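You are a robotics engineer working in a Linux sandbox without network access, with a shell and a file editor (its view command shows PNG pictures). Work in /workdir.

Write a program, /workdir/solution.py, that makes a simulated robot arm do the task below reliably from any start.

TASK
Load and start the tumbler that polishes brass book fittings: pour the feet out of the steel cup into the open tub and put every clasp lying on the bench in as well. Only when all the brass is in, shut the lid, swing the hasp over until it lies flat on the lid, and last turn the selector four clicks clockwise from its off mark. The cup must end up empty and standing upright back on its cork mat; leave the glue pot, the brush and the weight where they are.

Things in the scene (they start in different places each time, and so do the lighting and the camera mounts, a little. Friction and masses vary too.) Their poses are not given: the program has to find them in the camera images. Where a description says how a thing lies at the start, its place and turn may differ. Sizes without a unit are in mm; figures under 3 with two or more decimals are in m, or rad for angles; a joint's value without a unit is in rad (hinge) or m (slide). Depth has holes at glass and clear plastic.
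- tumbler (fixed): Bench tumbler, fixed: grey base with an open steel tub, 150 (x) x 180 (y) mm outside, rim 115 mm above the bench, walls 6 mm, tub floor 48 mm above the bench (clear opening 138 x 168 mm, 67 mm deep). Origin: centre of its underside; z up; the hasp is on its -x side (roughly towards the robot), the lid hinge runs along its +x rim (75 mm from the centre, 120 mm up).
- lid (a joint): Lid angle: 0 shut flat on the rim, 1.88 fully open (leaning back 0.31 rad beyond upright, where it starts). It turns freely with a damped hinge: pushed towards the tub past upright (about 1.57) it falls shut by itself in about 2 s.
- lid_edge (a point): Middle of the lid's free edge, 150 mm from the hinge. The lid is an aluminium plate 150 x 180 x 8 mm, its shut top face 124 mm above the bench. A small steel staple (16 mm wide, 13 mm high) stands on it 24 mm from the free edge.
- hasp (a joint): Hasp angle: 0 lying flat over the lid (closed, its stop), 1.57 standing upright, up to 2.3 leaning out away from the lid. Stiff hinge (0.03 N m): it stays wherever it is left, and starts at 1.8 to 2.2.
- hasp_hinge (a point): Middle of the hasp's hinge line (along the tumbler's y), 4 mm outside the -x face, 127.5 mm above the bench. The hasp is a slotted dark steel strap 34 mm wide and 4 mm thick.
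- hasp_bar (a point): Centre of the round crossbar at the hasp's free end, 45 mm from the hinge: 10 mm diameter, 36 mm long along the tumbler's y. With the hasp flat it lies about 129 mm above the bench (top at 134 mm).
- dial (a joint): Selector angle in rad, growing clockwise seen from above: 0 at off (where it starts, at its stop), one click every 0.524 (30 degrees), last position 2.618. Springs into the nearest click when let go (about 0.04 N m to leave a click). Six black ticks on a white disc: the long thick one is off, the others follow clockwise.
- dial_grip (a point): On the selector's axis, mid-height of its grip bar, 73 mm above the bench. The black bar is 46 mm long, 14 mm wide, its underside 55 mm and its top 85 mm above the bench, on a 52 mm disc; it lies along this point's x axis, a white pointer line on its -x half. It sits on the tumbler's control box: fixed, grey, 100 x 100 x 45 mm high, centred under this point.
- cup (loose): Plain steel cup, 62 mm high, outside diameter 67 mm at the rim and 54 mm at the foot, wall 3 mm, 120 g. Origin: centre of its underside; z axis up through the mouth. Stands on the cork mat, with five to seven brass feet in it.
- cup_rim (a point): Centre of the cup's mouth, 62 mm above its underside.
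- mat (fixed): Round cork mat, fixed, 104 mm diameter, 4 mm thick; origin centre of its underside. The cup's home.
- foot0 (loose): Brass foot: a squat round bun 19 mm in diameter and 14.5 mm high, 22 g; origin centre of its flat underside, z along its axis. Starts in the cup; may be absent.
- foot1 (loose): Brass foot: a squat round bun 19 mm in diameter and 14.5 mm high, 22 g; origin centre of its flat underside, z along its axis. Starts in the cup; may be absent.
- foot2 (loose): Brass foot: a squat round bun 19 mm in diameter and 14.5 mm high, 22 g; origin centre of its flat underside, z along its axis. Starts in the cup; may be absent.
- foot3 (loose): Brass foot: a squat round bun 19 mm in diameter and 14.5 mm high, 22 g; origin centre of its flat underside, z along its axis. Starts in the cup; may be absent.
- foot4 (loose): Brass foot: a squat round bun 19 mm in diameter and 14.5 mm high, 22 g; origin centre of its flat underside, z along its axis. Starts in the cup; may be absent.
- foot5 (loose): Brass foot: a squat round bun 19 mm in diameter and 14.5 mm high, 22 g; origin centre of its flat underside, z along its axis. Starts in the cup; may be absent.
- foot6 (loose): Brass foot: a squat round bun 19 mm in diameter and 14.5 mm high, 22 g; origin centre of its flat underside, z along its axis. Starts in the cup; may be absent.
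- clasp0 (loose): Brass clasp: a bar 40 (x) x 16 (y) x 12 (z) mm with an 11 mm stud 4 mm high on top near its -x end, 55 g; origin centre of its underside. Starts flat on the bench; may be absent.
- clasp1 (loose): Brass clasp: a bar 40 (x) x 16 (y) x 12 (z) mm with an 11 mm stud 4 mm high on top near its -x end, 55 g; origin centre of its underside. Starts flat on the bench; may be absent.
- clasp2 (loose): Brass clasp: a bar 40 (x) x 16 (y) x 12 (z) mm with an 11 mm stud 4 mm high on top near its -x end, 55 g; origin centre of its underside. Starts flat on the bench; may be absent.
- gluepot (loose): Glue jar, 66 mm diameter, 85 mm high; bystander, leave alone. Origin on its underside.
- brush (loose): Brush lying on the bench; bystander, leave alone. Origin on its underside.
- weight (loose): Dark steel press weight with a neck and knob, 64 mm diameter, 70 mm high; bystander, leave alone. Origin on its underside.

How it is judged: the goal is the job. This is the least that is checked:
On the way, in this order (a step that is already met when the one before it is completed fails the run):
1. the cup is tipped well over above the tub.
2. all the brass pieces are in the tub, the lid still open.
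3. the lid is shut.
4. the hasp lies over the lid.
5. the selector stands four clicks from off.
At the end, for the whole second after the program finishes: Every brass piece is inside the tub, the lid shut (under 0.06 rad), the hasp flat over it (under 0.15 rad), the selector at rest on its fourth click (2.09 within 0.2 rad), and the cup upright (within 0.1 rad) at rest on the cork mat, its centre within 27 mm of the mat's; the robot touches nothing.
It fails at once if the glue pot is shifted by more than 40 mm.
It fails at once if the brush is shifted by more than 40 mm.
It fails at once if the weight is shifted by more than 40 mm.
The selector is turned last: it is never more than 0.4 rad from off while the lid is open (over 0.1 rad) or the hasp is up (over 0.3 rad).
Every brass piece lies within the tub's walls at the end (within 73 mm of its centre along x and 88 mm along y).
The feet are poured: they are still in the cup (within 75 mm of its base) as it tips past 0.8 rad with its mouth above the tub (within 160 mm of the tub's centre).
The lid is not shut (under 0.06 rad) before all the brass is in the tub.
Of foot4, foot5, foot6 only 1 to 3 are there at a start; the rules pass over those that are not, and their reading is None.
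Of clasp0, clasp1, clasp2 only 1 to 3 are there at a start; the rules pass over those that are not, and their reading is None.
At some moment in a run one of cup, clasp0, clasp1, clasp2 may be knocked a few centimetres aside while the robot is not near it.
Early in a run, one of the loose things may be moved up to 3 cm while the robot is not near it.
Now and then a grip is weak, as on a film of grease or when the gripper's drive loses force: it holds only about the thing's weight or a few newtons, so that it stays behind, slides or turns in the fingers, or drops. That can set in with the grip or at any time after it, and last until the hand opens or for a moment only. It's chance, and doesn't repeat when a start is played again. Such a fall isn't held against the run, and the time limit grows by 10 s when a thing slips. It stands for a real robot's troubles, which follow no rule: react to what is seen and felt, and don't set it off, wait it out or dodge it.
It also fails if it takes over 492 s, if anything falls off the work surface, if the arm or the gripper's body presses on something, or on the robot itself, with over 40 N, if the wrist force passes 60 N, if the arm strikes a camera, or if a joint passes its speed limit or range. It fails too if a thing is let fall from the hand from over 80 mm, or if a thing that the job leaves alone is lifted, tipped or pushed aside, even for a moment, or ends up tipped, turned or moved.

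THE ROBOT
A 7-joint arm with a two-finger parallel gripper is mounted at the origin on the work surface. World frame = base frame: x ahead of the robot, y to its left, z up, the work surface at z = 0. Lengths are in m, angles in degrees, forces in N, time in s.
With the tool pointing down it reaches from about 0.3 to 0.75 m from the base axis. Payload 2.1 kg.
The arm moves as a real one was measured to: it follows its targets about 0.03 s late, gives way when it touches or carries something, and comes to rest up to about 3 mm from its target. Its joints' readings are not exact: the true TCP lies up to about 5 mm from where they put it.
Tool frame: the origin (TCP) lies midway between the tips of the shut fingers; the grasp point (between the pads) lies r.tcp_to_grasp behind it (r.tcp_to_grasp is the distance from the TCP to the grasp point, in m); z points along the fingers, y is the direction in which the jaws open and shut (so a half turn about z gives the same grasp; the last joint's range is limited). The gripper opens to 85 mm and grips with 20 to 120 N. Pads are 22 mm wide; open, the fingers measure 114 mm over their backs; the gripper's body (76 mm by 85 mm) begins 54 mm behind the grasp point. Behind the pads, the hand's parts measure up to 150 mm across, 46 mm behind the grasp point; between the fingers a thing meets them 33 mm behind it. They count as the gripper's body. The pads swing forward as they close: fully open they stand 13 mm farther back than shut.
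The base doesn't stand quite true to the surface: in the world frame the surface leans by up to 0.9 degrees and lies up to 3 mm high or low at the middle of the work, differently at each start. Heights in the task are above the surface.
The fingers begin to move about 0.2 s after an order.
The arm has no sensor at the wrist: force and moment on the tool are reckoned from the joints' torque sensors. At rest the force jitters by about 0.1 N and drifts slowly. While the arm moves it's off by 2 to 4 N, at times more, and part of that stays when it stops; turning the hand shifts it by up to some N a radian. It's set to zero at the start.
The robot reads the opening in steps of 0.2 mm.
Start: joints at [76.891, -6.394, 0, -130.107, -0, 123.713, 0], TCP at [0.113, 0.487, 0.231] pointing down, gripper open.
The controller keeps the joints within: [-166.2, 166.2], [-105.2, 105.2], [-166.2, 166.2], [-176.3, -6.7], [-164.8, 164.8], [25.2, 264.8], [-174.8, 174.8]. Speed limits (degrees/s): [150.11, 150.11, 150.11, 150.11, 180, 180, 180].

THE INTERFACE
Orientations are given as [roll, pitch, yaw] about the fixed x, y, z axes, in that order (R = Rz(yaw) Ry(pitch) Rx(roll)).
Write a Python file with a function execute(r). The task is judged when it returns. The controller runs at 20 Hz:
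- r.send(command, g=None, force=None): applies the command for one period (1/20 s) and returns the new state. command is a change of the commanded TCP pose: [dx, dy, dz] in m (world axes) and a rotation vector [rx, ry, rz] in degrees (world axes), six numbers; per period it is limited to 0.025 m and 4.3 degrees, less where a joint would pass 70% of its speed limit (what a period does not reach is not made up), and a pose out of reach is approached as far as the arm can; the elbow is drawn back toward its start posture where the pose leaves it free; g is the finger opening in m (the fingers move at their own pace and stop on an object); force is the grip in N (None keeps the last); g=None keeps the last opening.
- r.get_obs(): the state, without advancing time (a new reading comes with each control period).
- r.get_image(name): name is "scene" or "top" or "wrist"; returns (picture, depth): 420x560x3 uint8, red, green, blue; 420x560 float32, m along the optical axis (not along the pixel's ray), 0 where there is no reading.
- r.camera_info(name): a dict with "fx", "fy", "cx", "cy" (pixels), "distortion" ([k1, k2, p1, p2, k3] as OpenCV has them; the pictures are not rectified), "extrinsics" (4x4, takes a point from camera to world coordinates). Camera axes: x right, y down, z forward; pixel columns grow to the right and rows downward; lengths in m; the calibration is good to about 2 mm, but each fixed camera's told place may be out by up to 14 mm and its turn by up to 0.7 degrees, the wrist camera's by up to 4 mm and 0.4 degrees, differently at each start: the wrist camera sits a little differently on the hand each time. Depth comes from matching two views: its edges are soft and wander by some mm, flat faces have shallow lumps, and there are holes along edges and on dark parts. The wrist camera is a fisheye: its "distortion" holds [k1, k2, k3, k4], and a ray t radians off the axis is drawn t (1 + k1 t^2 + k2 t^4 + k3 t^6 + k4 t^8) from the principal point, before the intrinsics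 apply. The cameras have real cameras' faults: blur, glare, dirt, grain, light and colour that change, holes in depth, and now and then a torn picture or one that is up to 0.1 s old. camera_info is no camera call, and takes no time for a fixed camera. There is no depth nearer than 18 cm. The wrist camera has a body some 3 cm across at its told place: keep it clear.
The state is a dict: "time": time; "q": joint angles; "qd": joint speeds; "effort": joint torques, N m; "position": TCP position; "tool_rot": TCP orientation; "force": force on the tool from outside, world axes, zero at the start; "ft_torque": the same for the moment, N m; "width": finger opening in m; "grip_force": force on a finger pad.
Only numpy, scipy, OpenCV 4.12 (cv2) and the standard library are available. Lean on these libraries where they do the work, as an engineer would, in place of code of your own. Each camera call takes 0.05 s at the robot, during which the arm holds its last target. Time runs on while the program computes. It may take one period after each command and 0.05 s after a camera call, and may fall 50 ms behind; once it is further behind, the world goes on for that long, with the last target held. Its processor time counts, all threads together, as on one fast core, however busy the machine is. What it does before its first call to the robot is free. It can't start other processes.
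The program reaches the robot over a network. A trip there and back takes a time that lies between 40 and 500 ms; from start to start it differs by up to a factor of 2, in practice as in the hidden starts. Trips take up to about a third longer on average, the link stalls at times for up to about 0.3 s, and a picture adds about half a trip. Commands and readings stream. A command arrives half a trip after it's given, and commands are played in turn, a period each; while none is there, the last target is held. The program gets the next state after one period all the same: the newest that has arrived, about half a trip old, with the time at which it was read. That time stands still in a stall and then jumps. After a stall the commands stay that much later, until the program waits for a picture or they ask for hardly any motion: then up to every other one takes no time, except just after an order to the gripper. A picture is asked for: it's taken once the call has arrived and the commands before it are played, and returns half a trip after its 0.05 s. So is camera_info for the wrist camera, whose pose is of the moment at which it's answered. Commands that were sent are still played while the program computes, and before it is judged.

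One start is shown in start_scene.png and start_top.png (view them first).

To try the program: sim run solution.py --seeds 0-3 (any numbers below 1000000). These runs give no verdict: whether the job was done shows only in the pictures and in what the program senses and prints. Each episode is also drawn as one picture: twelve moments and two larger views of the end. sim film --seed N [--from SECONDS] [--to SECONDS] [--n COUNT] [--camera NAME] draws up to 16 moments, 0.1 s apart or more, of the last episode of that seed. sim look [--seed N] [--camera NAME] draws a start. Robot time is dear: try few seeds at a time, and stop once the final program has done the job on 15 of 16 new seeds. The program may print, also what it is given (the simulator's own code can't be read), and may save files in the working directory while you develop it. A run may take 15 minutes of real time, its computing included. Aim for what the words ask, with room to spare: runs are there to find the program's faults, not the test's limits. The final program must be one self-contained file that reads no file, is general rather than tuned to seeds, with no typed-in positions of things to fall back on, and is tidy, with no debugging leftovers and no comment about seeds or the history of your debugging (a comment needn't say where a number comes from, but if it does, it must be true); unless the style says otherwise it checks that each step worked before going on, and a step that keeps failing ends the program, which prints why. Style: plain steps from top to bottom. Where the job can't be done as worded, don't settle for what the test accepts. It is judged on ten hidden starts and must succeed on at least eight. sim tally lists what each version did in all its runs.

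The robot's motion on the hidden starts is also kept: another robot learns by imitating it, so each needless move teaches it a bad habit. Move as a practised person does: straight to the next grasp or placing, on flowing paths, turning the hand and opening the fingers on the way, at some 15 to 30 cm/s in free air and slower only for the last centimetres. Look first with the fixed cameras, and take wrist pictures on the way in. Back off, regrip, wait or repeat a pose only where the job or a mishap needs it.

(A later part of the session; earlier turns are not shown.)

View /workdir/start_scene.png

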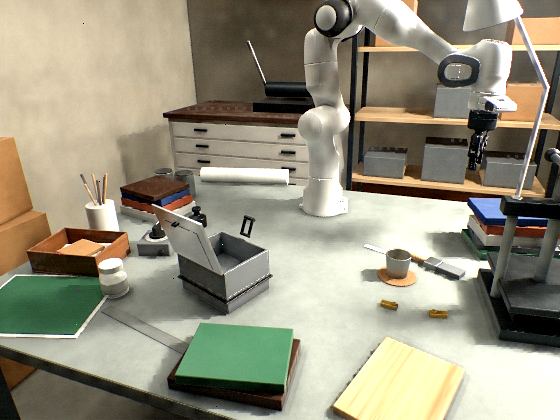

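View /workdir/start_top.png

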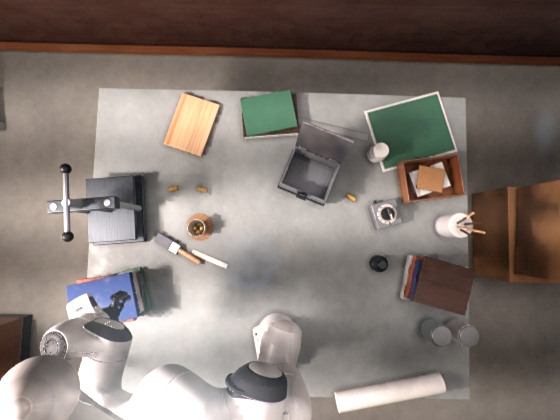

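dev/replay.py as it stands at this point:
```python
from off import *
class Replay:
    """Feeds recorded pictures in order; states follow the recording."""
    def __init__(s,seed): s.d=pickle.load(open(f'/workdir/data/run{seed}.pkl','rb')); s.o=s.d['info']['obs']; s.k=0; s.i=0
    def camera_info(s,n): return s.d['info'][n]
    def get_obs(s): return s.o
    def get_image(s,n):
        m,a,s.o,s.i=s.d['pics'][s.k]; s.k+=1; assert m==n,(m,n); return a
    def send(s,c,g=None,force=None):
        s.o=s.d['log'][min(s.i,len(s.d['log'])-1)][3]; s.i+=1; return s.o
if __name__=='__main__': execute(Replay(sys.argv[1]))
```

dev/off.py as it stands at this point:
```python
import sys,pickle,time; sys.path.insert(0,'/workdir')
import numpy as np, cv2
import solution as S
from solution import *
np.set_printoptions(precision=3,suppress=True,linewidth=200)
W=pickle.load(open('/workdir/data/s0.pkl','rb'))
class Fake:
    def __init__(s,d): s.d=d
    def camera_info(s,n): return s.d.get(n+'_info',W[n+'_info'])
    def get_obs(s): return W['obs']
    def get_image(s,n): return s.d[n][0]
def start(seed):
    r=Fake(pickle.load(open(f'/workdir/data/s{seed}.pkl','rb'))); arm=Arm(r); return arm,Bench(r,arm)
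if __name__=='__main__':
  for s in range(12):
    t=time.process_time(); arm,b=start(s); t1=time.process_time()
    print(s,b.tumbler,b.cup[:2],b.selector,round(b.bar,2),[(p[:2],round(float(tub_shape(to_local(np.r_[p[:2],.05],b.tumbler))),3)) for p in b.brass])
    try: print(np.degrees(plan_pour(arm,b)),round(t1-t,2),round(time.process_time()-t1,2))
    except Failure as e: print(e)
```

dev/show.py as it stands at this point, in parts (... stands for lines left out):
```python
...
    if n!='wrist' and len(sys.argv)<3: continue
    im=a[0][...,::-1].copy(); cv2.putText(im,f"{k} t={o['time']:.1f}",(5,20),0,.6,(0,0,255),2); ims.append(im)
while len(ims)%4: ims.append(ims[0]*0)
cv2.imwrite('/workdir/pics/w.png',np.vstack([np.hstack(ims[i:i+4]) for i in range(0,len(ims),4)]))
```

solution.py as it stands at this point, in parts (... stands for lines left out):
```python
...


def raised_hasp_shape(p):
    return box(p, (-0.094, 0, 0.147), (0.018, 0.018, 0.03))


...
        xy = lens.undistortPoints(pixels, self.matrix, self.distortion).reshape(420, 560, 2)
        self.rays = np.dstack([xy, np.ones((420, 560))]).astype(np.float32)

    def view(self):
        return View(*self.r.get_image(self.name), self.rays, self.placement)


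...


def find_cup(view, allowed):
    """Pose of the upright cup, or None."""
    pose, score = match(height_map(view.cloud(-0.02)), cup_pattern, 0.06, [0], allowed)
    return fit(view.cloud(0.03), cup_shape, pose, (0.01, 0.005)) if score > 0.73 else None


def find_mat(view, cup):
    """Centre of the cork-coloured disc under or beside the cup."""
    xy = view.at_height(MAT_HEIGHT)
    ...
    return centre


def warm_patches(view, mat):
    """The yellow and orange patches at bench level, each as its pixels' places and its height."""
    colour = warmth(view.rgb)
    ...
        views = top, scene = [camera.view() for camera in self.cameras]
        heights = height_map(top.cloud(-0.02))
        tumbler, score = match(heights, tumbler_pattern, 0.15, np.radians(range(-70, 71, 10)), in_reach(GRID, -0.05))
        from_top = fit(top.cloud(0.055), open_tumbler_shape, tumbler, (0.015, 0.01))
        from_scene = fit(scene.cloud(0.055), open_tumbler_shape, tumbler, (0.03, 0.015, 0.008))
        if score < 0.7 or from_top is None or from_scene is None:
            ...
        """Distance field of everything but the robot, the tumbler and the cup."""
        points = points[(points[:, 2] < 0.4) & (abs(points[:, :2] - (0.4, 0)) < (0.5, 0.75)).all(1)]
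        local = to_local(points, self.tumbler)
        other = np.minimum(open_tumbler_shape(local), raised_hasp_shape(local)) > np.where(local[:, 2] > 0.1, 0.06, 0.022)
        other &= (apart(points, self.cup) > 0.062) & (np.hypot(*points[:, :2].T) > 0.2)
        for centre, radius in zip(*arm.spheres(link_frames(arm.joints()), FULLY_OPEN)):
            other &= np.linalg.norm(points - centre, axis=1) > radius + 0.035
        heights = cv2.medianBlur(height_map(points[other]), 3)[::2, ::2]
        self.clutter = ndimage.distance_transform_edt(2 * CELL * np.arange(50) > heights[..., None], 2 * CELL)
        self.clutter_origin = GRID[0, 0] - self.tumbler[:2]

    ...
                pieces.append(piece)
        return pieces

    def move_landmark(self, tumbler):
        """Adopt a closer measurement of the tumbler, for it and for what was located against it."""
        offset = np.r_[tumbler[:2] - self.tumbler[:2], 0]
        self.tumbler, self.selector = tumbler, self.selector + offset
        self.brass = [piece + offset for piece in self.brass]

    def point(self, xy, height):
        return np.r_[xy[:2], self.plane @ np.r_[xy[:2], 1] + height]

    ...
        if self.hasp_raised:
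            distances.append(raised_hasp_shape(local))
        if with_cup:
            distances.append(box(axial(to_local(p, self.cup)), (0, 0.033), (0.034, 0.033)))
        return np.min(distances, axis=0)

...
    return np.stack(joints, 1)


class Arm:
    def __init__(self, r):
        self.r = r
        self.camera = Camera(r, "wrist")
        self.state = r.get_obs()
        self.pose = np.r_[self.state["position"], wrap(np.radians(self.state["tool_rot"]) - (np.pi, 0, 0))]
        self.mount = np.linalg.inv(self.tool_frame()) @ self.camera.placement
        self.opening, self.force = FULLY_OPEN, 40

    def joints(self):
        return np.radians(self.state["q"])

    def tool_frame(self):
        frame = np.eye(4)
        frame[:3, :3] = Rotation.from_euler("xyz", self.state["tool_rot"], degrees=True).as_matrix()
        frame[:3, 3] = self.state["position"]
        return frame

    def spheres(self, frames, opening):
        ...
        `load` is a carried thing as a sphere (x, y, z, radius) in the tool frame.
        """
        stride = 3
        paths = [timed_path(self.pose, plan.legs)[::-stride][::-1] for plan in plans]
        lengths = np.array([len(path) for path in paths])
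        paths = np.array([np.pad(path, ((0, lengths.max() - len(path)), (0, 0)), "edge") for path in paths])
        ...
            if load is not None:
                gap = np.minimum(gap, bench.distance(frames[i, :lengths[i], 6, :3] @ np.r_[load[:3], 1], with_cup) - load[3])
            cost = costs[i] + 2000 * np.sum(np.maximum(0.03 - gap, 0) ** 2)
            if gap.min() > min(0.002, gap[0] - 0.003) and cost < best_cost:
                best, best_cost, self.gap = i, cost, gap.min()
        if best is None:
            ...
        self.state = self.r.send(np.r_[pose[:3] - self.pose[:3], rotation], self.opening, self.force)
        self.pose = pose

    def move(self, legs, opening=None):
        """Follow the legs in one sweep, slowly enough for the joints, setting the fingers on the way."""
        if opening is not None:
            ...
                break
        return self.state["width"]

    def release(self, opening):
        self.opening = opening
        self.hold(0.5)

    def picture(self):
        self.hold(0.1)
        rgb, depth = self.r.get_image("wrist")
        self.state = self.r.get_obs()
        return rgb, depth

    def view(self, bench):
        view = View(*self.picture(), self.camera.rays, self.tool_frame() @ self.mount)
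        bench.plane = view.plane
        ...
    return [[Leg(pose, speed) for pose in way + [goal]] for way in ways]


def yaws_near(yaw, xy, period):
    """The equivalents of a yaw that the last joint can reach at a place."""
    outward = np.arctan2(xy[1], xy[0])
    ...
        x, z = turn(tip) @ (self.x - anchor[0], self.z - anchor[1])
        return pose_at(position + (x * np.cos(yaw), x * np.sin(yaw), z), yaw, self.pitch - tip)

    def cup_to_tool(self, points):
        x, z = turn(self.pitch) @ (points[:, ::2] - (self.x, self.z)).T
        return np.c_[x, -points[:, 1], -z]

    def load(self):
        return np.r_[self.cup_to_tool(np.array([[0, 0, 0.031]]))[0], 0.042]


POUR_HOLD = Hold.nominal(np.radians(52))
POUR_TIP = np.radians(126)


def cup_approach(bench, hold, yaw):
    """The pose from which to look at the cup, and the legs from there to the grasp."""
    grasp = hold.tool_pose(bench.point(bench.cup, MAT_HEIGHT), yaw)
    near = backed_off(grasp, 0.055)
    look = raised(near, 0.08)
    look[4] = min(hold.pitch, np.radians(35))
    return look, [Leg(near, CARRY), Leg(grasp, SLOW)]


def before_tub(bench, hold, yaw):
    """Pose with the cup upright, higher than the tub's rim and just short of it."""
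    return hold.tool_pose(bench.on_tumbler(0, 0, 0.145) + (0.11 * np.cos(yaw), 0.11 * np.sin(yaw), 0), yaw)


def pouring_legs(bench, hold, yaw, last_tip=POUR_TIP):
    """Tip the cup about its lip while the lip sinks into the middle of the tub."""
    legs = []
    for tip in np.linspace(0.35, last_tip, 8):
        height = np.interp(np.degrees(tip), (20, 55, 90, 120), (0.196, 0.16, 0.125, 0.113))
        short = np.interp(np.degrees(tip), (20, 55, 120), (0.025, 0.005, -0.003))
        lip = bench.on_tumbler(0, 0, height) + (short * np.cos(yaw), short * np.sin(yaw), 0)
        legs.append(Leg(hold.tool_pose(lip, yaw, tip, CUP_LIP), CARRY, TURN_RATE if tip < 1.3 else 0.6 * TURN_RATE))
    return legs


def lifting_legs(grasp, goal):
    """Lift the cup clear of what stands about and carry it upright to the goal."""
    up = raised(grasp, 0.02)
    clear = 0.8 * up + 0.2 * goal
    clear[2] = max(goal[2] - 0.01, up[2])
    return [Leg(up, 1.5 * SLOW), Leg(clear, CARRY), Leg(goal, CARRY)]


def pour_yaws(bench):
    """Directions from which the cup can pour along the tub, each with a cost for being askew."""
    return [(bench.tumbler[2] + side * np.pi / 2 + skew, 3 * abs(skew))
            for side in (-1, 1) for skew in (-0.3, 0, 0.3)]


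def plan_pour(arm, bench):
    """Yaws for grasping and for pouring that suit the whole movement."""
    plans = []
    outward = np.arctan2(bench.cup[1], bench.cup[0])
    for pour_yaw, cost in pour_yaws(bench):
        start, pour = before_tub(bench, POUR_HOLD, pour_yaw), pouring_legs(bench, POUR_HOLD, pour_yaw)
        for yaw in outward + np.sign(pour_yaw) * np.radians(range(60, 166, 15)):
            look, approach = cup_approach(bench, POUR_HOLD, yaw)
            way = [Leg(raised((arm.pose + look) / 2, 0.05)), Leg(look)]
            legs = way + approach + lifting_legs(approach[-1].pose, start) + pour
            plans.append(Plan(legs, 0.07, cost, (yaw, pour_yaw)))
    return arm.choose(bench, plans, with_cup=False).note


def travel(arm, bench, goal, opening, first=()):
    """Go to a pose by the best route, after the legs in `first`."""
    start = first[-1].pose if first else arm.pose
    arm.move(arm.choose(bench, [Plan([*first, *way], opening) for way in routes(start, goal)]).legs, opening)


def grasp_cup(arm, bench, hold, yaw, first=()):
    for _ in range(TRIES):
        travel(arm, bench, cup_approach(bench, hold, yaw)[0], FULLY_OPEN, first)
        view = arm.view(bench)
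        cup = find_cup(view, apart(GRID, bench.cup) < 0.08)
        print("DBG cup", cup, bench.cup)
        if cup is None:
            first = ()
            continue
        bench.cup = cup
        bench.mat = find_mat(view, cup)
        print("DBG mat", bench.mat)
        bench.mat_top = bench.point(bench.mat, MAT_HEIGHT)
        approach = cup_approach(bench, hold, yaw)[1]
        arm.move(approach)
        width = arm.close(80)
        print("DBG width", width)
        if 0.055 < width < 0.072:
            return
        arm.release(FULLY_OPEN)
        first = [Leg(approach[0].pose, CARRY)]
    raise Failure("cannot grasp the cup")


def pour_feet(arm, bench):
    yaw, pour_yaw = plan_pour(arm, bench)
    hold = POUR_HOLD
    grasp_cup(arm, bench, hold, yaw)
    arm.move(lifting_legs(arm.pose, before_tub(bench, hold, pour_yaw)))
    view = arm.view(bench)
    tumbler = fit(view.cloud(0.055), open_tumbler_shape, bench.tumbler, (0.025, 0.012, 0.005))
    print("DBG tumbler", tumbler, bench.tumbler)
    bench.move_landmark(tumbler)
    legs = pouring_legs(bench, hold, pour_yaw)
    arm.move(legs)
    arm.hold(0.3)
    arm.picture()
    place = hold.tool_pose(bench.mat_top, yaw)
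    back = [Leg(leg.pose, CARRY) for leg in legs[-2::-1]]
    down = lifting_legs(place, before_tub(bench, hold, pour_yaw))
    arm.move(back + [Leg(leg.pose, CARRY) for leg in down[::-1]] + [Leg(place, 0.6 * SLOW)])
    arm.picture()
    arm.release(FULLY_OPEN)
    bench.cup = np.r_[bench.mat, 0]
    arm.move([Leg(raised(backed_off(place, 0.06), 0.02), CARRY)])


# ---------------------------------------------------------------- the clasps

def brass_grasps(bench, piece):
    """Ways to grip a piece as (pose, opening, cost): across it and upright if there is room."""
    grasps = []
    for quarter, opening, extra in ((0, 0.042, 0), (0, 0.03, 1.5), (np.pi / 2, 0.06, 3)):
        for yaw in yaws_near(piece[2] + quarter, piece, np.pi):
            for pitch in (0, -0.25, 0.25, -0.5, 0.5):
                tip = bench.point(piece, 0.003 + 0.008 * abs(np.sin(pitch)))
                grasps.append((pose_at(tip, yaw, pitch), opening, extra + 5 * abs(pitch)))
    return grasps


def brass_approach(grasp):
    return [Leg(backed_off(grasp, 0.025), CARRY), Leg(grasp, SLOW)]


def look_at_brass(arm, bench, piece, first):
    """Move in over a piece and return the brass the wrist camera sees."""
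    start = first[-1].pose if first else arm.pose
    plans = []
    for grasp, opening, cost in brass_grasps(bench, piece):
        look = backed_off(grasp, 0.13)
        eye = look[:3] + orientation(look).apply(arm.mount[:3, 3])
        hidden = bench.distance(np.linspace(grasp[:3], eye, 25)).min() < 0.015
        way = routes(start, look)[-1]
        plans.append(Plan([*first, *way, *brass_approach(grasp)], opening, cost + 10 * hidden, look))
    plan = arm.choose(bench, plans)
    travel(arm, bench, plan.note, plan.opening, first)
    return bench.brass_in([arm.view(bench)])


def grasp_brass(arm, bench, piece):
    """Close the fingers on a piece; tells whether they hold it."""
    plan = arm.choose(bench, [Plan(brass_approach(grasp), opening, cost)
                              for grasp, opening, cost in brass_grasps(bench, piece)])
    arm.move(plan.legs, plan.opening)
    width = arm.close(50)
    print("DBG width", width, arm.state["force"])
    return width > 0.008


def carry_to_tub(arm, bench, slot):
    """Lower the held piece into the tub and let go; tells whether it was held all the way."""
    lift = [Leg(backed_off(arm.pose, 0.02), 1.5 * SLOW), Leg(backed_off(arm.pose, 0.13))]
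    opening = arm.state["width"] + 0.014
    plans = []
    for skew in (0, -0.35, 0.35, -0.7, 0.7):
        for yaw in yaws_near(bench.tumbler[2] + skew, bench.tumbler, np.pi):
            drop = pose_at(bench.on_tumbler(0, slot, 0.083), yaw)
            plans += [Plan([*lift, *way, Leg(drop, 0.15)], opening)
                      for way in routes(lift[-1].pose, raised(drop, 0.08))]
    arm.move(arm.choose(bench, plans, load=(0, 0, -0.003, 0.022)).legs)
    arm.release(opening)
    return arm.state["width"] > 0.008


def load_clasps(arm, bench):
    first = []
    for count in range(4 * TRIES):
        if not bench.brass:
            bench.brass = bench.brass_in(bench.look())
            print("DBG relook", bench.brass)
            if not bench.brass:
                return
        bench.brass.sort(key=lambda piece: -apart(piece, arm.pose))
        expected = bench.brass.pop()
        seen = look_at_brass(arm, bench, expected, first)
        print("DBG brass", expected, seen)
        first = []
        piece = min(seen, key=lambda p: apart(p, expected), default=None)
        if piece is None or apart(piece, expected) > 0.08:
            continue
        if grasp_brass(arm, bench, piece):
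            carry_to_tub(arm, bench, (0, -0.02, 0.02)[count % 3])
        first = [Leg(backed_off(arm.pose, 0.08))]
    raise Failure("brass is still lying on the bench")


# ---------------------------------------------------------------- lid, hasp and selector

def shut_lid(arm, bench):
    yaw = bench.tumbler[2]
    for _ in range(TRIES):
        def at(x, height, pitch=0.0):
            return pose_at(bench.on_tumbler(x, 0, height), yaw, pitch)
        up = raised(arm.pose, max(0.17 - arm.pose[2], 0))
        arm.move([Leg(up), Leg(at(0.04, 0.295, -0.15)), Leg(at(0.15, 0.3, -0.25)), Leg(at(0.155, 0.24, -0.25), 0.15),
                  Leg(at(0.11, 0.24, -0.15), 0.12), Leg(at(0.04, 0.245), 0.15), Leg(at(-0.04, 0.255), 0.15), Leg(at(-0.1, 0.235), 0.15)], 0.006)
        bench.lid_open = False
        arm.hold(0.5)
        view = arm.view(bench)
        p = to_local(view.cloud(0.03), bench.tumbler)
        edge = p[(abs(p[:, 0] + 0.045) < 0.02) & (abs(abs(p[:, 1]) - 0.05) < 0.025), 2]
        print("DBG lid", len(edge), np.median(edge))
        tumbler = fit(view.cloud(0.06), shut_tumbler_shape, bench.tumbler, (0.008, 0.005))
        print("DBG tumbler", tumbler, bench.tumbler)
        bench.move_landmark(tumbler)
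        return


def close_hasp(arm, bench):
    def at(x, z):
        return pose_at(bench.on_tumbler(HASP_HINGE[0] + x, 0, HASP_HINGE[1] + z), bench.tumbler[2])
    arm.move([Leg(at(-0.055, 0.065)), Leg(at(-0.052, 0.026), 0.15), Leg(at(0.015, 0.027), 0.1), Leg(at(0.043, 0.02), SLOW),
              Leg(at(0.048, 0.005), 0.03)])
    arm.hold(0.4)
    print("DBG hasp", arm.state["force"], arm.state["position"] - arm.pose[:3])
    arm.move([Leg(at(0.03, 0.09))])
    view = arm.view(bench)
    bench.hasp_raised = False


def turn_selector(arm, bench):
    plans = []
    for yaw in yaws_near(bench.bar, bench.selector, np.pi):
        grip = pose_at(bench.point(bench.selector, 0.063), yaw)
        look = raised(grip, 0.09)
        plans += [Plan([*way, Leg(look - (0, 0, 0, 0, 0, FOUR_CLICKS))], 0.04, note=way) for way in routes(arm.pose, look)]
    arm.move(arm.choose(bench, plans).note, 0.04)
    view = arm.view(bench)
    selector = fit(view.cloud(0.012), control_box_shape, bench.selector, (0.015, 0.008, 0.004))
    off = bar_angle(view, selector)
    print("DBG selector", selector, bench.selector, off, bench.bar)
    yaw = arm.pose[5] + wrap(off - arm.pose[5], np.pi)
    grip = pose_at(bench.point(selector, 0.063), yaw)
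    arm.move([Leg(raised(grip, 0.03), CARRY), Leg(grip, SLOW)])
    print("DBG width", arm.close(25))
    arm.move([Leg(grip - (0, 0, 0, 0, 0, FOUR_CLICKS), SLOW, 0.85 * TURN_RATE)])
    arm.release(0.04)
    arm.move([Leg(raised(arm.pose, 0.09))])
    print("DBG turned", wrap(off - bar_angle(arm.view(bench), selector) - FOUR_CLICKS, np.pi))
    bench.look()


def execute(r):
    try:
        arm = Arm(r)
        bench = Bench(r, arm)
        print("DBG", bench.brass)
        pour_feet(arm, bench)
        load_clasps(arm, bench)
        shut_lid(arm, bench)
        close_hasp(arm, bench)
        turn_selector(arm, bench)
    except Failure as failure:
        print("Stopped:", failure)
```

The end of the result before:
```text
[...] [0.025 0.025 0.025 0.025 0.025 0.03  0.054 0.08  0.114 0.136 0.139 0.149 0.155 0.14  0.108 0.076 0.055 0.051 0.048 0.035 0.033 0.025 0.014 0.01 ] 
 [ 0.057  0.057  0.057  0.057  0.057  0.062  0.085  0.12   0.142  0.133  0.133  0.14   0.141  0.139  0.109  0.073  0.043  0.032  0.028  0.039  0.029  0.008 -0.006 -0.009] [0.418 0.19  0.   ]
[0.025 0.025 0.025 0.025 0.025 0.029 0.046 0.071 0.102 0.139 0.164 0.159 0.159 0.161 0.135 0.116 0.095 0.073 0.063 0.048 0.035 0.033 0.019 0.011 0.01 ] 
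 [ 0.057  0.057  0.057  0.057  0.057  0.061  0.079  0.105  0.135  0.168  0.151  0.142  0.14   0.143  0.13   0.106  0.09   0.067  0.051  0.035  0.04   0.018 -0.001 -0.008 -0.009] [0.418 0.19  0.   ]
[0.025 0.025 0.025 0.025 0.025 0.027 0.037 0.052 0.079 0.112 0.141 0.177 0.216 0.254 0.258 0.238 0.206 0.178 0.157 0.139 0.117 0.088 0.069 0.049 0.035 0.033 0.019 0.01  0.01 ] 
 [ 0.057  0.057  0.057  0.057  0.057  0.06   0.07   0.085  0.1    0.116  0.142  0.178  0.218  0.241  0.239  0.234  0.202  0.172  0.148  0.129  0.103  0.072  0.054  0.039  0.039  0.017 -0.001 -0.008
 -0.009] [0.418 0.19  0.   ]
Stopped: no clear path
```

```bash
cd /workdir; python3 - <<'E'
s=open('solution.py').read()
def rep(a,b):
    global s
    assert s.count(a)==1,(s.count(a),a); s=s.replace(a,b)
def between(a,b,new):
    global s
    i=s.index(a); j=s.index(b,i) if b else len(s); s=s[:i]+new+s[j:]
rep('''    return box(p, (-0.094, 0, 0.147), (0.018, 0.018, 0.03))''','''    return box(p, (-0.096, 0, 0.15), (0.016, 0.018, 0.027))''')
rep('''    def view(self):
        return View(*self.r''','''    def project(self, points):
        """Fisheye pixels of points in the camera's frame."""
        radius = np.hypot(points[..., :1], points[..., 1:2]) + 1e-9
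        angle = np.arctan2(radius, points[..., 2:])
        angle = angle * np.polyval([*self.distortion[::-1], 1], angle ** 2)
        return points[..., :2] / radius * angle * self.matrix.diagonal()[:2] + self.matrix[:2, 2]

    def view(self):
        return View(*self.r''')
between('def find_mat','def warm_patches','''def find_mat(view, guess):
    """Centre of the cork-coloured disc near a place."""
    xy = view.at_height(MAT_HEIGHT)
    bare = (apart(xy, guess) < 0.11) & view.valid & ~view.higher_than(0.008)
    stride = bare.sum() // 5000 + 1
    xy, colour = xy[bare][::stride], warmth(view.rgb)[bare][::stride]
    if len(xy) < 200:
        return guess[:2]
    bench, cork = np.percentile(colour, (30, 95))
    is_cork = np.clip((colour - bench) / (0.7 * (cork - bench) + 1e-6), 0, 1)
    centre = guess[:2]
    for blur in (0.02, 0.003):
        centre = least_squares(lambda c: np.clip(0.5 + (0.052 - apart(xy, c)) / (2 * blur), 0, 1) - is_cork, centre).x
    return centre


''')
rep('''    return fit(view.cloud(0.03), cup_shape, pose, (0.01, 0.005)) if score > 0.73 else None''',
'''    pose = fit(view.cloud(0.03), cup_shape, pose, (0.01, 0.005)) if score > 0.73 else None
    return None if pose is None else pose[:2]''')
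rep('"""Pose of the upright cup, or None."""','"""Centre of the upright cup, or None."""')
between('        other = np.minimum(open_tumbler','        self.clutter = ','''        other = box(local, (0.01, 0, 0), (0.085, 0.09, 1)) > np.where(local[:, 2] > 0.1, 0.06, 0.018)
        other &= (apart(points, self.cup) > 0.055) & (np.hypot(*points[:, :2].T) > 0.2)
        for centre, radius in zip(*arm.spheres(link_frames(arm.joints()), FULLY_OPEN)):
            other &= np.linalg.norm(points - centre, axis=1) > radius + 0.035
        heights = cv2.medianBlur(height_map(points[other]), 3)
        heights = np.where(ndimage.binary_opening(heights > 0, np.ones((4, 4))), heights, -1)[::2, ::2]
''')
rep("axial(to_local(p, self.cup))","axial(p - (*self.cup, 0))")
rep("self.tumbler, self.selector = tumbler, self.selector + offset\n","self.tumbler, self.selector = tumbler, self.selector + offset\n")
rep("from_top = fit(","from_top = fit(")
between('class Arm:','    def joints','''class Arm:
    def __init__(self, r):
        self.r = r
        self.camera = Camera(r, "wrist")
        self.state = r.get_obs()
        self.pose = self.measured_pose()
        self.mount = np.linalg.inv(self.tool_frame()) @ self.camera.placement
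        self.opening, self.force = FULLY_OPEN, 40
        self.exit = []  # legs that lead out of the present place; the next move begins with them

    def measured_pose(self):
        return np.r_[self.state["position"], wrap(np.radians(self.state["tool_rot"]) - (np.pi, 0, 0))]

    def clear_pose(self):
        return self.exit[-1].pose if self.exit else self.pose

''')
rep("timed_path(self.pose, plan.legs)[::-stride]","timed_path(self.pose, self.exit + plan.legs)[::-stride]")
rep("gap.min() > min(0.002, gap[0] - 0.003)","gap.min() > min(0, gap[0] - 0.003)")
between('    def move(self','    def hold(','''    def move(self, legs, opening=None, holding=None):
        """Follow the legs in one sweep, setting the fingers on the way.

        If the fingers close below the width `holding`, their load is gone: brake and return False.
        """
        legs, self.exit = self.exit + legs, []
        joints = predict_joints(self.joints(), timed_path(self.pose, legs)[None, ::4], 4 * PERIOD)[0]
        haste = abs(np.diff(joints[1:], axis=0) / JOINT_SPEED).max(initial=0) / (4 * PERIOD)
        path = timed_path(self.pose, legs, max(haste, 1))
        for i, pose in enumerate(path):
            if opening is not None and i == min(14, len(path) // 2):
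                self.opening = opening
            self.step(pose)
            if holding and self.state["width"] < holding:
                for ahead in np.minimum(i + np.cumsum([0.8, 0.6, 0.4, 0.2]), len(path) - 1):
                    self.step(np.array([np.interp(ahead, range(len(path)), column) for column in path.T]))
                return False
        return True

''')
between('    def release(','    def view(self, bench','''    def release(self, opening):
        self.opening = opening
        self.hold(0.45)

    def picture(self):
        self.hold(0.1)
        rgb, depth = self.r.get_image("wrist")
        self.state = self.r.get_obs()
        return rgb, depth

''')
rep('''def yaws_near(''','''def travel(arm, bench, goal, opening):
    """Go to a pose by the best route."""
    arm.move(arm.choose(bench, [Plan(way, opening) for way in routes(arm.clear_pose(), goal)]).legs, opening)


def yaws_near(''')
between('    def cup_to_tool','def cup_approach','''    def load(self):
        """A sphere around the cup, in the tool frame."""
        x, z = turn(self.pitch) @ (-self.x, 0.031 - self.z)
        return x, 0, -z, 0.042


POUR_HOLD = Hold.nominal(np.radians(52))
POUR_TIP = np.radians(126)
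PINCH_HEIGHT = 0.05  # where the pads touch the tapered cup, and so the axis about which it can swing
CUP_HELD = 0.045


def inspect_cup(arm, rgb):
    """From a wrist picture of the held cup: the hold that fits its outline, and whether there is brass in it."""
    to_camera = np.linalg.inv(arm.mount)
    pinch_x, pinch_z = turn(POUR_HOLD.pitch) @ (-POUR_HOLD.x, PINCH_HEIGHT - POUR_HOLD.z)
    around = np.linspace(0, 2 * np.pi, 36, endpoint=False)

    def circle(holds, radius, height):
        pitch, dx, dy, dz = holds.T[..., None]
        x, y, z = radius * np.cos(around), radius * np.sin(around), height - PINCH_HEIGHT
        c, s = np.cos(pitch), np.sin(pitch)
        in_tool = np.stack([c * x - s * z + pinch_x + dx, dy - y, -(s * x + c * z + pinch_z + dz)], -1)
        return arm.camera.project(in_tool @ to_camera[:3, :3].T + to_camera[:3, 3])

    def edge_strength(holds, blur):
        grey = cv2.GaussianBlur(np.log(rgb.mean(2, dtype=np.float32) + 20), (0, 0), blur)
        gradient = np.dstack(np.gradient(grey)[::-1]) * blur
        total = 0
        for radius, height, weight in ((0.0333, 0.062, 1), (0.0302, 0.062, 1), (0.0242, 0.003, 0.4)):
            pixels = circle(holds, radius, height).astype(np.float32)
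            along = np.roll(pixels, 1, 1) - np.roll(pixels, -1, 1)
            g = cv2.remap(gradient, pixels, None, cv2.INTER_LINEAR)
            across = abs(g[..., 0] * along[..., 1] - g[..., 1] * along[..., 0]) / (np.linalg.norm(along, axis=-1) + 1e-6)
            total += weight * np.tanh(across / 0.06).mean(1)
        return total

    def grid(*axes):
        return np.stack(np.meshgrid(*axes), -1).reshape(-1, 4)

    holds = grid(np.radians(range(-76, 90, 8)), np.linspace(-0.008, 0.008, 9), (-0.003, 0, 0.003), np.linspace(-0.012, 0.008, 9))
    for blur, step, keep in ((2.5, 1, 25), (1.5, 0.5, 8), (1.2, 0.25, 4)):
        best = holds[np.argsort(edge_strength(holds, blur))[-keep:]]
        holds = (best[:, None] + step * grid(*[(-d, 0, d) for d in (0.07, 0.001, 0.0015, 0.0012)])).reshape(-1, 4)
    strength = edge_strength(holds, 1.2)
    pitch, dx, _, dz = best = holds[strength.argmax()]
    x, z = (0, PINCH_HEIGHT) - turn(-pitch) @ (pinch_x + dx, pinch_z + dz)

    mouth = cv2.fillPoly(np.zeros(rgb.shape[:2], np.uint8), [np.int32(circle(best[None], 0.029, 0.062)[0])], 1) > 0
    brass = np.mean(warmth(rgb)[mouth] > 0.45)
    print("DBG inspect", np.degrees(pitch), best[1:] * 1e3, strength.max(), brass, np.percentile(warmth(rgb)[mouth], (50, 90, 97)))
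    arm.dbg = [circle(best[None], *c)[0] for c in ((0.0333, 0.062), (0.0302, 0.062), (0.0242, 0.003))]
    return Hold(pitch, x, z), brass > 0.025


''')
between('def before_tub','def pouring_legs','''def over_tub(bench, hold, yaw, short):
    """Pose with the cup upright and higher than the tub's rim, `short` of the tub's middle."""
    return hold.tool_pose(bench.on_tumbler(0, 0, 0.145) + (short * np.cos(yaw), short * np.sin(yaw), 0), yaw)


''')
between('def pour_yaws',None,'''def plan_pour(arm, bench):
    """Yaws for grasping and for pouring (along the tub) that suit the whole movement."""
    plans = []
    outward = np.arctan2(bench.cup[1], bench.cup[0])
    for side in (-1, 1):
        for skew in (-0.3, 0, 0.3):
            pour_yaw = bench.tumbler[2] + side * np.pi / 2 + skew
            start, pour = over_tub(bench, POUR_HOLD, pour_yaw, 0.11), pouring_legs(bench, POUR_HOLD, pour_yaw)
            for yaw in outward + side * np.radians(range(60, 166, 15)):
                look, approach = cup_approach(bench, POUR_HOLD, yaw)
                way = routes(arm.clear_pose(), look)[1]
                legs = way + approach + lifting_legs(approach[-1].pose, start) + pour
                plans.append(Plan(legs, 0.07, 3 * abs(skew), (yaw, pour_yaw)))
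    return arm.choose(bench, plans, with_cup=False).note


def look_at_cup(arm, bench, hold, yaw):
    """Move in over the cup and measure it and the mat; tells whether it stands about where expected."""
    travel(arm, bench, cup_approach(bench, hold, yaw)[0], FULLY_OPEN)
    view = arm.view(bench)
    expected, cup = bench.cup, find_cup(view, apart(GRID, bench.cup) < 0.15)
    if cup is None:
        bench.locate_cup(bench.look())
        return False
    bench.cup = cup
    if apart(cup, bench.mat) < 0.08:
        bench.mat = find_mat(view, bench.mat)
    bench.mat_top = bench.point(bench.mat, MAT_HEIGHT)
    print("DBG cup", cup, expected, "mat", bench.mat)
    return apart(cup, expected) < 0.04


def grasp_cup(arm, bench, hold, yaw):
    """Close the fingers on the cup; tells whether they hold it."""
    arm.move(cup_approach(bench, hold, yaw)[1])
    width = arm.close(80)
    print("DBG width", width, arm.state["grip_force"])
    if 0.052 < width < 0.072:
        return True
    let_go_of_cup(arm)
    return False


def let_go_of_cup(arm):
    arm.release(FULLY_OPEN)
    arm.exit = [Leg(raised(backed_off(arm.pose, 0.06), 0.02), 0.18)]


def set_cup_down(arm, bench, hold, yaw):
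    """Carry the cup to the middle of the mat and release it there."""
    plans = []
    for change in np.radians([0, -20, 20, -45, 45, -90, 90, -135, 135]):
        place = hold.tool_pose(bench.mat_top + (0, 0, 0.0005), yaw + change)
        down = [Leg(leg.pose, CARRY) for leg in lifting_legs(place, arm.clear_pose())[1::-1]] + [Leg(place, 0.6 * SLOW)]
        plans.append(Plan(down, 0.07, abs(change)))
    arm.move(arm.choose(bench, plans, with_cup=False).legs, holding=CUP_HELD)
    let_go_of_cup(arm)
    bench.cup = bench.mat


def tip_into_tub(arm, bench, pour_yaw):
    """Carry the grasped cup to the tub and tip it out; returns the hold afterwards and whether feet remain."""
    if not arm.move(lifting_legs(arm.pose, over_tub(bench, POUR_HOLD, pour_yaw, 0.11)), holding=CUP_HELD):
        return None, True
    view = arm.view(bench)
    bench.refine_tumbler(view, open_tumbler_shape)
    inspect_cup(arm, view.rgb)
    hold = POUR_HOLD
    legs = pouring_legs(bench, hold, pour_yaw)
    if not arm.move(legs, holding=CUP_HELD):
        return None, True
    arm.hold(0.3)
    if not arm.move([Leg(leg.pose, CARRY) for leg in legs[-2::-1]] + [Leg(over_tub(bench, hold, pour_yaw, 0.06), CARRY)],
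                    holding=CUP_HELD):
        return None, True
    return inspect_cup(arm, arm.picture()[0])


def pour_feet(arm, bench):
    for _ in range(TRIES + 2):
        yaw, pour_yaw = plan_pour(arm, bench)
        if not look_at_cup(arm, bench, POUR_HOLD, yaw) or not grasp_cup(arm, bench, POUR_HOLD, yaw):
            continue
        hold, feet_remain = tip_into_tub(arm, bench, pour_yaw)
        if hold is None:
            print("The cup slipped out of the fingers.")
            let_go_of_cup(arm)
            continue
        if abs(hold.pitch - POUR_HOLD.pitch) < 0.15:
            hold = POUR_HOLD
        else:
            arm.exit = [Leg(raised(over_tub(bench, hold, pour_yaw, 0.06), 0.01), CARRY)]
        arm.exit.append(Leg(over_tub(bench, hold, pour_yaw, 0.11), CARRY))
        set_cup_down(arm, bench, hold, yaw)
        if not feet_remain:
            return
    raise Failure("the feet could not be poured into the tub")


def keep_cup_on_mat(arm, bench, views):
    """Put the cup back if the fixed cameras show that it has left the middle of the mat."""
    hold = Hold.nominal(np.radians(20))
    bench.locate_cup(views)
    print("DBG cup check", (bench.cup - bench.mat) * 1e3)
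    for _ in range(TRIES):
        if apart(bench.cup, bench.mat) < 0.017:
            return
        print("The cup is off the middle of the mat.")
        plans = []
        for yaw in yaws_near(0, bench.cup, np.pi / 6):
            look, approach = cup_approach(bench, hold, yaw)
            place = hold.tool_pose(bench.mat_top, yaw)
            plans.append(Plan(routes(arm.clear_pose(), look)[-1] + approach + [Leg(place)], FULLY_OPEN, note=yaw))
        yaw = arm.choose(bench, plans, with_cup=False).note
        if look_at_cup(arm, bench, hold, yaw) and apart(bench.cup, bench.mat) > 0.012 and grasp_cup(arm, bench, hold, yaw):
            arm.exit = [Leg(raised(arm.pose, 0.02), SLOW)]
            set_cup_down(arm, bench, hold, yaw)
            look_at_cup(arm, bench, hold, yaw)
    raise Failure("the cup could not be put back on its mat")


# ---------------------------------------------------------------- the clasps

BRASS_HELD = 0.007


def brass_grasps(bench, piece):
    """Ways to grip a piece as (pose, opening, cost): across it and upright if there is room."""
    grasps = []
    for quarter, opening, extra in ((0, 0.042, 0), (0, 0.03, 1.5), (np.pi / 2, 0.06, 3)):
        for yaw in yaws_near(piece[2] + quarter, piece, np.pi):
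            for pitch in (0, -0.25, 0.25, -0.5, 0.5):
                tip = bench.point(piece, 0.003 + 0.008 * abs(np.sin(pitch)))
                grasps.append((pose_at(tip, yaw, pitch), opening, extra + 5 * abs(pitch)))
    return grasps


def brass_approach(grasp):
    return [Leg(backed_off(grasp, 0.025), CARRY), Leg(grasp, SLOW)]


def look_at_brass(arm, bench, expected):
    """Move in over the place of a piece and return its pose as the wrist camera sees it, or None."""
    plans = []
    for grasp, opening, cost in brass_grasps(bench, expected):
        look = backed_off(grasp, 0.13)
        eye = look[:3] + orientation(look).apply(arm.mount[:3, 3])
        hidden = bench.distance(np.linspace(grasp[:3], eye, 25)).min() < 0.015
        legs = routes(arm.clear_pose(), look)[-1] + brass_approach(grasp)
        plans.append(Plan(legs, opening, cost + 10 * hidden, look))
    plan = arm.choose(bench, plans)
    travel(arm, bench, plan.note, plan.opening)
    seen = [piece for piece in bench.brass_in([arm.view(bench)]) if apart(piece, expected) < 0.11]
    print("DBG brass", expected, seen)
    return min(seen, key=lambda piece: apart(piece, expected), default=None)


def grasp_brass(arm, bench, piece):
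    """Close the fingers on a piece; tells whether they hold it."""
    plan = arm.choose(bench, [Plan(brass_approach(grasp), opening, cost)
                              for grasp, opening, cost in brass_grasps(bench, piece)])
    arm.opening = plan.opening
    arm.move(plan.legs)
    width = arm.close(50)
    print("DBG width", width, arm.state["grip_force"], arm.state["force"])
    arm.exit = [Leg(backed_off(arm.pose, 0.02), 1.5 * SLOW), Leg(backed_off(arm.pose, 0.12))]
    return width > BRASS_HELD


def carry_to_tub(arm, bench, slot):
    """Lower the held piece into the tub and let go; tells whether it was held all the way."""
    opening = arm.state["width"] + 0.014
    plans = []
    for skew in (0, -0.35, 0.35, -0.7, 0.7):
        for yaw in yaws_near(bench.tumbler[2] + skew, bench.tumbler, np.pi):
            drop = pose_at(bench.on_tumbler(0, slot, 0.083), yaw)
            plans += [Plan([*way, Leg(drop, 0.15)], opening) for way in routes(arm.clear_pose(), raised(drop, 0.08))]
    held = arm.move(arm.choose(bench, plans, load=(0, 0, -0.003, 0.022)).legs, holding=BRASS_HELD)
    if held:
        arm.release(opening)
    arm.exit = [Leg(raised(arm.pose, max(0.165 - arm.pose[2], 0.01)))]
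    return held


def load_clasps(arm, bench):
    """Put all the brass on the bench into the tub; returns the fixed cameras' views of the cleared bench."""
    in_vain = []
    for count in range(4 * TRIES):
        if not bench.brass:
            views = bench.look()
            bench.brass = [piece for piece in bench.brass_in(views) if sum(apart(piece, p) < 0.02 for p in in_vain) < 2]
            print("DBG relook", bench.brass)
            if not bench.brass:
                return views
        bench.brass.sort(key=lambda piece: -apart(piece, arm.pose))
        expected = bench.brass.pop()
        piece = look_at_brass(arm, bench, expected)
        if piece is None:
            in_vain.append(expected)
            continue
        bench.brass = [other for other in bench.brass if apart(other, piece) > 0.02]
        if not grasp_brass(arm, bench, piece):
            bench.brass.append(piece)
        elif not carry_to_tub(arm, bench, (0, -0.02, 0.02)[count % 3]):
            print("A piece of brass slipped out of the fingers.")
            bench.brass = bench.brass_in(bench.look())
    raise Failure("brass is still lying on the bench")


# ---------------------------------------------------------------- lid, hasp and selector

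PUSHING = 0.006  # finger opening with which the tips span the hasp's slot


def heights_on_tumbler(view, bench, centre, half):
    """Heights of the points seen over a rectangle of the tumbler."""
    points = to_local(view.cloud(0.03), bench.tumbler)
    return points[(abs(points[:, :2] - centre) < half).all(1), 2]


def shut_lid(arm, bench):
    """Reach over the open lid, draw it forward past upright and watch it settle."""
    def at(x, y, height, pitch=0.0):
        return pose_at(bench.on_tumbler(x, y, height), bench.tumbler[2], pitch)

    for _ in range(TRIES):
        pull = [Leg(at(0.145, 0.02, 0.3, -0.25)), Leg(at(0.16, 0.02, 0.246, -0.25), 0.18),
                Leg(at(0.1, 0.02, 0.246, -0.15), 0.12), Leg(at(0.03, 0.015, 0.25), 0.15), Leg(at(-0.065, 0, 0.24), 0.15)]
        ways = routes(arm.clear_pose(), at(0.05, 0.02, 0.295, -0.15))
        arm.move(arm.choose(bench, [Plan(way, arm.opening) for way in ways]).legs + pull, PUSHING)
        for _ in range(5):
            view = arm.view(bench)
            heights = heights_on_tumbler(view, bench, (-0.045, 0), (0.015, 0.07))
            print("DBG lid", len(heights), np.median(heights))
            if len(heights) > 100 and abs(np.median(heights) - 0.124) < 0.005:
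                bench.lid_open = False
                bench.refine_tumbler(view, shut_tumbler_shape)
                return
    raise Failure("the lid does not shut")


def close_hasp(arm, bench):
    """Push the hasp over with the fingertips and press its crossbar down onto the lid."""
    def at(x, z):
        return pose_at(bench.on_tumbler(HASP_HINGE[0] + x, 0, HASP_HINGE[1] + z), bench.tumbler[2])

    for attempt in range(TRIES):
        arm.move([Leg(at(-0.045, 0.075), CARRY), Leg(at(-0.058, 0.027), 0.15), Leg(at(0.015, 0.027), 0.11),
                  Leg(at(0.045, 0.02), SLOW), Leg(at(0.048, 0.004 - 0.0015 * attempt), 0.03)], PUSHING)
        arm.hold(0.1)
        arm.move([Leg(at(0.04, 0.085))])
        view = arm.view(bench)
        lid = np.median(heights_on_tumbler(view, bench, (-0.045, 0), (0.02, 0.08)))
        bar = heights_on_tumbler(view, bench, (-0.034, 0), (0.007, 0.016)) - lid
        raised_part = heights_on_tumbler(view, bench, (-0.07, 0), (0.05, 0.025)) - lid > 0.017
        print("DBG hasp", lid, len(bar), np.percentile(bar, (50, 85)), raised_part.sum())
        if raised_part.sum() < 40 and (len(bar) < 30 or np.percentile(bar, 85) < 0.0145):
            bench.hasp_raised = False
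            return
    raise Failure("the hasp does not lie flat")


def turn_selector(arm, bench):
    """Grip the selector's bar and turn it until it stands four clicks clockwise from where it was."""
    clockwise = np.array([0, 0, 0, 0, 0, -1.0])
    plans = []
    for yaw in yaws_near(bench.bar, bench.selector, np.pi):
        look = pose_at(bench.point(bench.selector, 0.15), yaw)
        plans += [Plan([*way, Leg(look + FOUR_CLICKS * clockwise)], 0.04, note=way) for way in routes(arm.clear_pose(), look)]
    arm.move(arm.choose(bench, plans).note, 0.04)

    off, turned = None, 0.0
    for _ in range(2 * TRIES):
        view = arm.view(bench)
        selector = fit(view.cloud(0.012), control_box_shape, bench.selector, (0.015, 0.008, 0.004))
        bar = None if selector is None else bar_angle(view, selector)
        print("DBG selector", selector, bench.selector, bar, bench.bar)
        if bar is None:
            continue
        bench.selector = selector
        off = bar if off is None else off
        turned = wrap(off - bar - 1.31, np.pi) + 1.31
        print("DBG turned", turned)
        if abs(turned - FOUR_CLICKS) < 0.2:
            return
        grip = pose_at(bench.point(selector, 0.063), off_yaw(arm, off, turned) - turned)
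        arm.move([Leg(raised(grip, 0.035), CARRY), Leg(grip, 1.3 * SLOW)])
        print("DBG width", arm.close(25), arm.state["grip_force"])
        arm.move([Leg(grip + (FOUR_CLICKS - turned) * clockwise, turn_rate=0.85 * TURN_RATE)])
        arm.release(0.04)
        arm.move([Leg(raised(arm.pose, 0.087))])
    raise Failure("the selector does not reach its fourth click")


def off_yaw(arm, off, turned):
    return arm.__dict__.setdefault("off_yaw", arm.pose[5] + wrap(off - arm.pose[5], np.pi))


def execute(r):
    try:
        arm = Arm(r)
        bench = Bench(r, arm)
        pour_feet(arm, bench)
        views = load_clasps(arm, bench)
        keep_cup_on_mat(arm, bench, views)
        shut_lid(arm, bench)
        close_hasp(arm, bench)
        turn_selector(arm, bench)
        keep_cup_on_mat(arm, bench, bench.look())
        print("Done.")
    except Failure as failure:
        print("Stopped:", failure)
''')
between('    def move_landmark','    def point(','''    def locate_cup(self, views):
        cup = find_cup(views[0], in_reach(GRID, 0.03) & (apart(GRID, self.tumbler) > 0.11))
        if cup is not None:
            self.cup = cup

    def refine_tumbler(self, view, shape):
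        """Adopt a closer measurement of the tumbler, for it and for what was located against it."""
        tumbler = fit(view.cloud(0.055), shape, self.tumbler, (0.02, 0.01, 0.005) if self.lid_open else (0.006, 0.004))
        print("DBG tumbler", tumbler, self.tumbler)
        if tumbler is not None and apart(tumbler, self.tumbler) < 0.035:
            offset = np.r_[tumbler[:2] - self.tumbler[:2], 0]
            self.tumbler, self.selector = tumbler, self.selector + offset
            self.brass = [piece + offset for piece in self.brass]

''')
rep("""        off = bar if off is None else off
""","""        if off is None:
            off = arm.pose[5] + wrap(bar - arm.pose[5], np.pi)
""")
rep("off_yaw(arm, off, turned) - turned","off - turned")
between("def off_yaw","def execute","")
rep("off, turned = None, 0.0","off = None")
open('solution.py','w').write(s)
E
cd dev; export OMP_NUM_THREADS=1 OPENBLAS_NUM_THREADS=1; cat > rim.py <<'E'
from replay import *
ims=[]
for spec in sys.argv[1:]:
    seed,ks=spec.split(':'); r=Replay(seed); arm=Arm(r)
    for k in ks.split(','):
        rgb=r.d['pics'][int(k)][1][0]; t=time.process_time(); print(inspect_cup(arm,rgb),time.process_time()-t)
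        im=rgb[...,::-1].copy()
        for c in arm.dbg:
            for p in c: cv2.circle(im,tuple(np.int32(p.round())),1,(0,0,255),-1)
        ims.append(cv2.resize(im[130:,130:440],None,fx=1.5,fy=1.5))
while len(ims)%4: ims.append(ims[0]*0)
cv2.imwrite('/workdir/pics/w.png',np.vstack([np.hstack(ims[i:i+4]) for i in range(0,len(ims),4)]))
E
python3 rim.py 3:3,5; python3 off.py | grep -v '^[0-9]'
```

View /workdir/pics/w.png

```text
DBG inspect 50.997323858521064 [-0.5   0.75 -4.5 ] 1.6890194 0.19981282171268133 [0.222 0.505 0.575]
(Hold(pitch=np.float64(0.8900712110370514), x=np.float64(-0.014611606316828323), z=np.float64(0.024340976857467483)), np.True_) 0.12498510799999996
DBG inspect 53.00267614147894 [-2.     1.125 -4.8  ] 1.7676713 0.0 [-0.055 -0.043 -0.039]
(Hold(pitch=np.float64(0.9250712110370514), x=np.float64(-0.014358274421746833), z=np.float64(0.02385053110864526)), np.False_) 0.10765617500000002
DBG choose 33/48 cost 13.2 gap 0.010 slack 0.56 haste 1.00
[94.5  78.94] 0.78 0.09
DBG choose 36/48 cost 14.1 gap 0.010 slack 0.37 haste 1.07
[155.955  47.769] 0.73 0.08
DBG choose 36/48 cost 13.2 gap 0.010 slack 0.40 haste 1.00
[151.822  77.545] 0.69 0.09
DBG choose 32/48 cost 12.9 gap 0.010 slack 0.45 haste 1.00
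[83.638 77.559] 0.7 0.09
DBG choose 9/48 cost 14.2 gap 0.010 slack 0.36 haste 1.00
[-103.553  -97.247] 0.66 0.08
DBG choose 8/48 cost 14.6 gap 0.010 slack 0.42 haste 1.00
[-88.54  -93.144] 0.61 0.09
DBG choose 9/48 cost 15.3 gap 0.010 slack 0.42 haste 1.00
[-109.861 -101.041] 0.64 0.09
DBG choose 36/48 cost 13.5 gap 0.010 slack 0.41 haste 1.00
[154.304  66.739] 0.67 0.08
DBG choose 11/48 cost 16.7 gap 0.010 slack 0.23 haste 1.02
[-150.898  -58.237] 0.67 0.09
DBG choose 12/48 cost 15.5 gap 0.010 slack 0.38 haste 1.00
[-156.033  -81.068] 0.65 0.1
DBG choose 11/48 cost 17.2 gap 0.010 slack 0.21 haste 1.00
[-152.262  -70.484] 0.67 0.1
DBG choose 33/48 cost 12.8 gap 0.010 slack 0.44 haste 1.00
[103.549  68.821] 0.66 0.08
```

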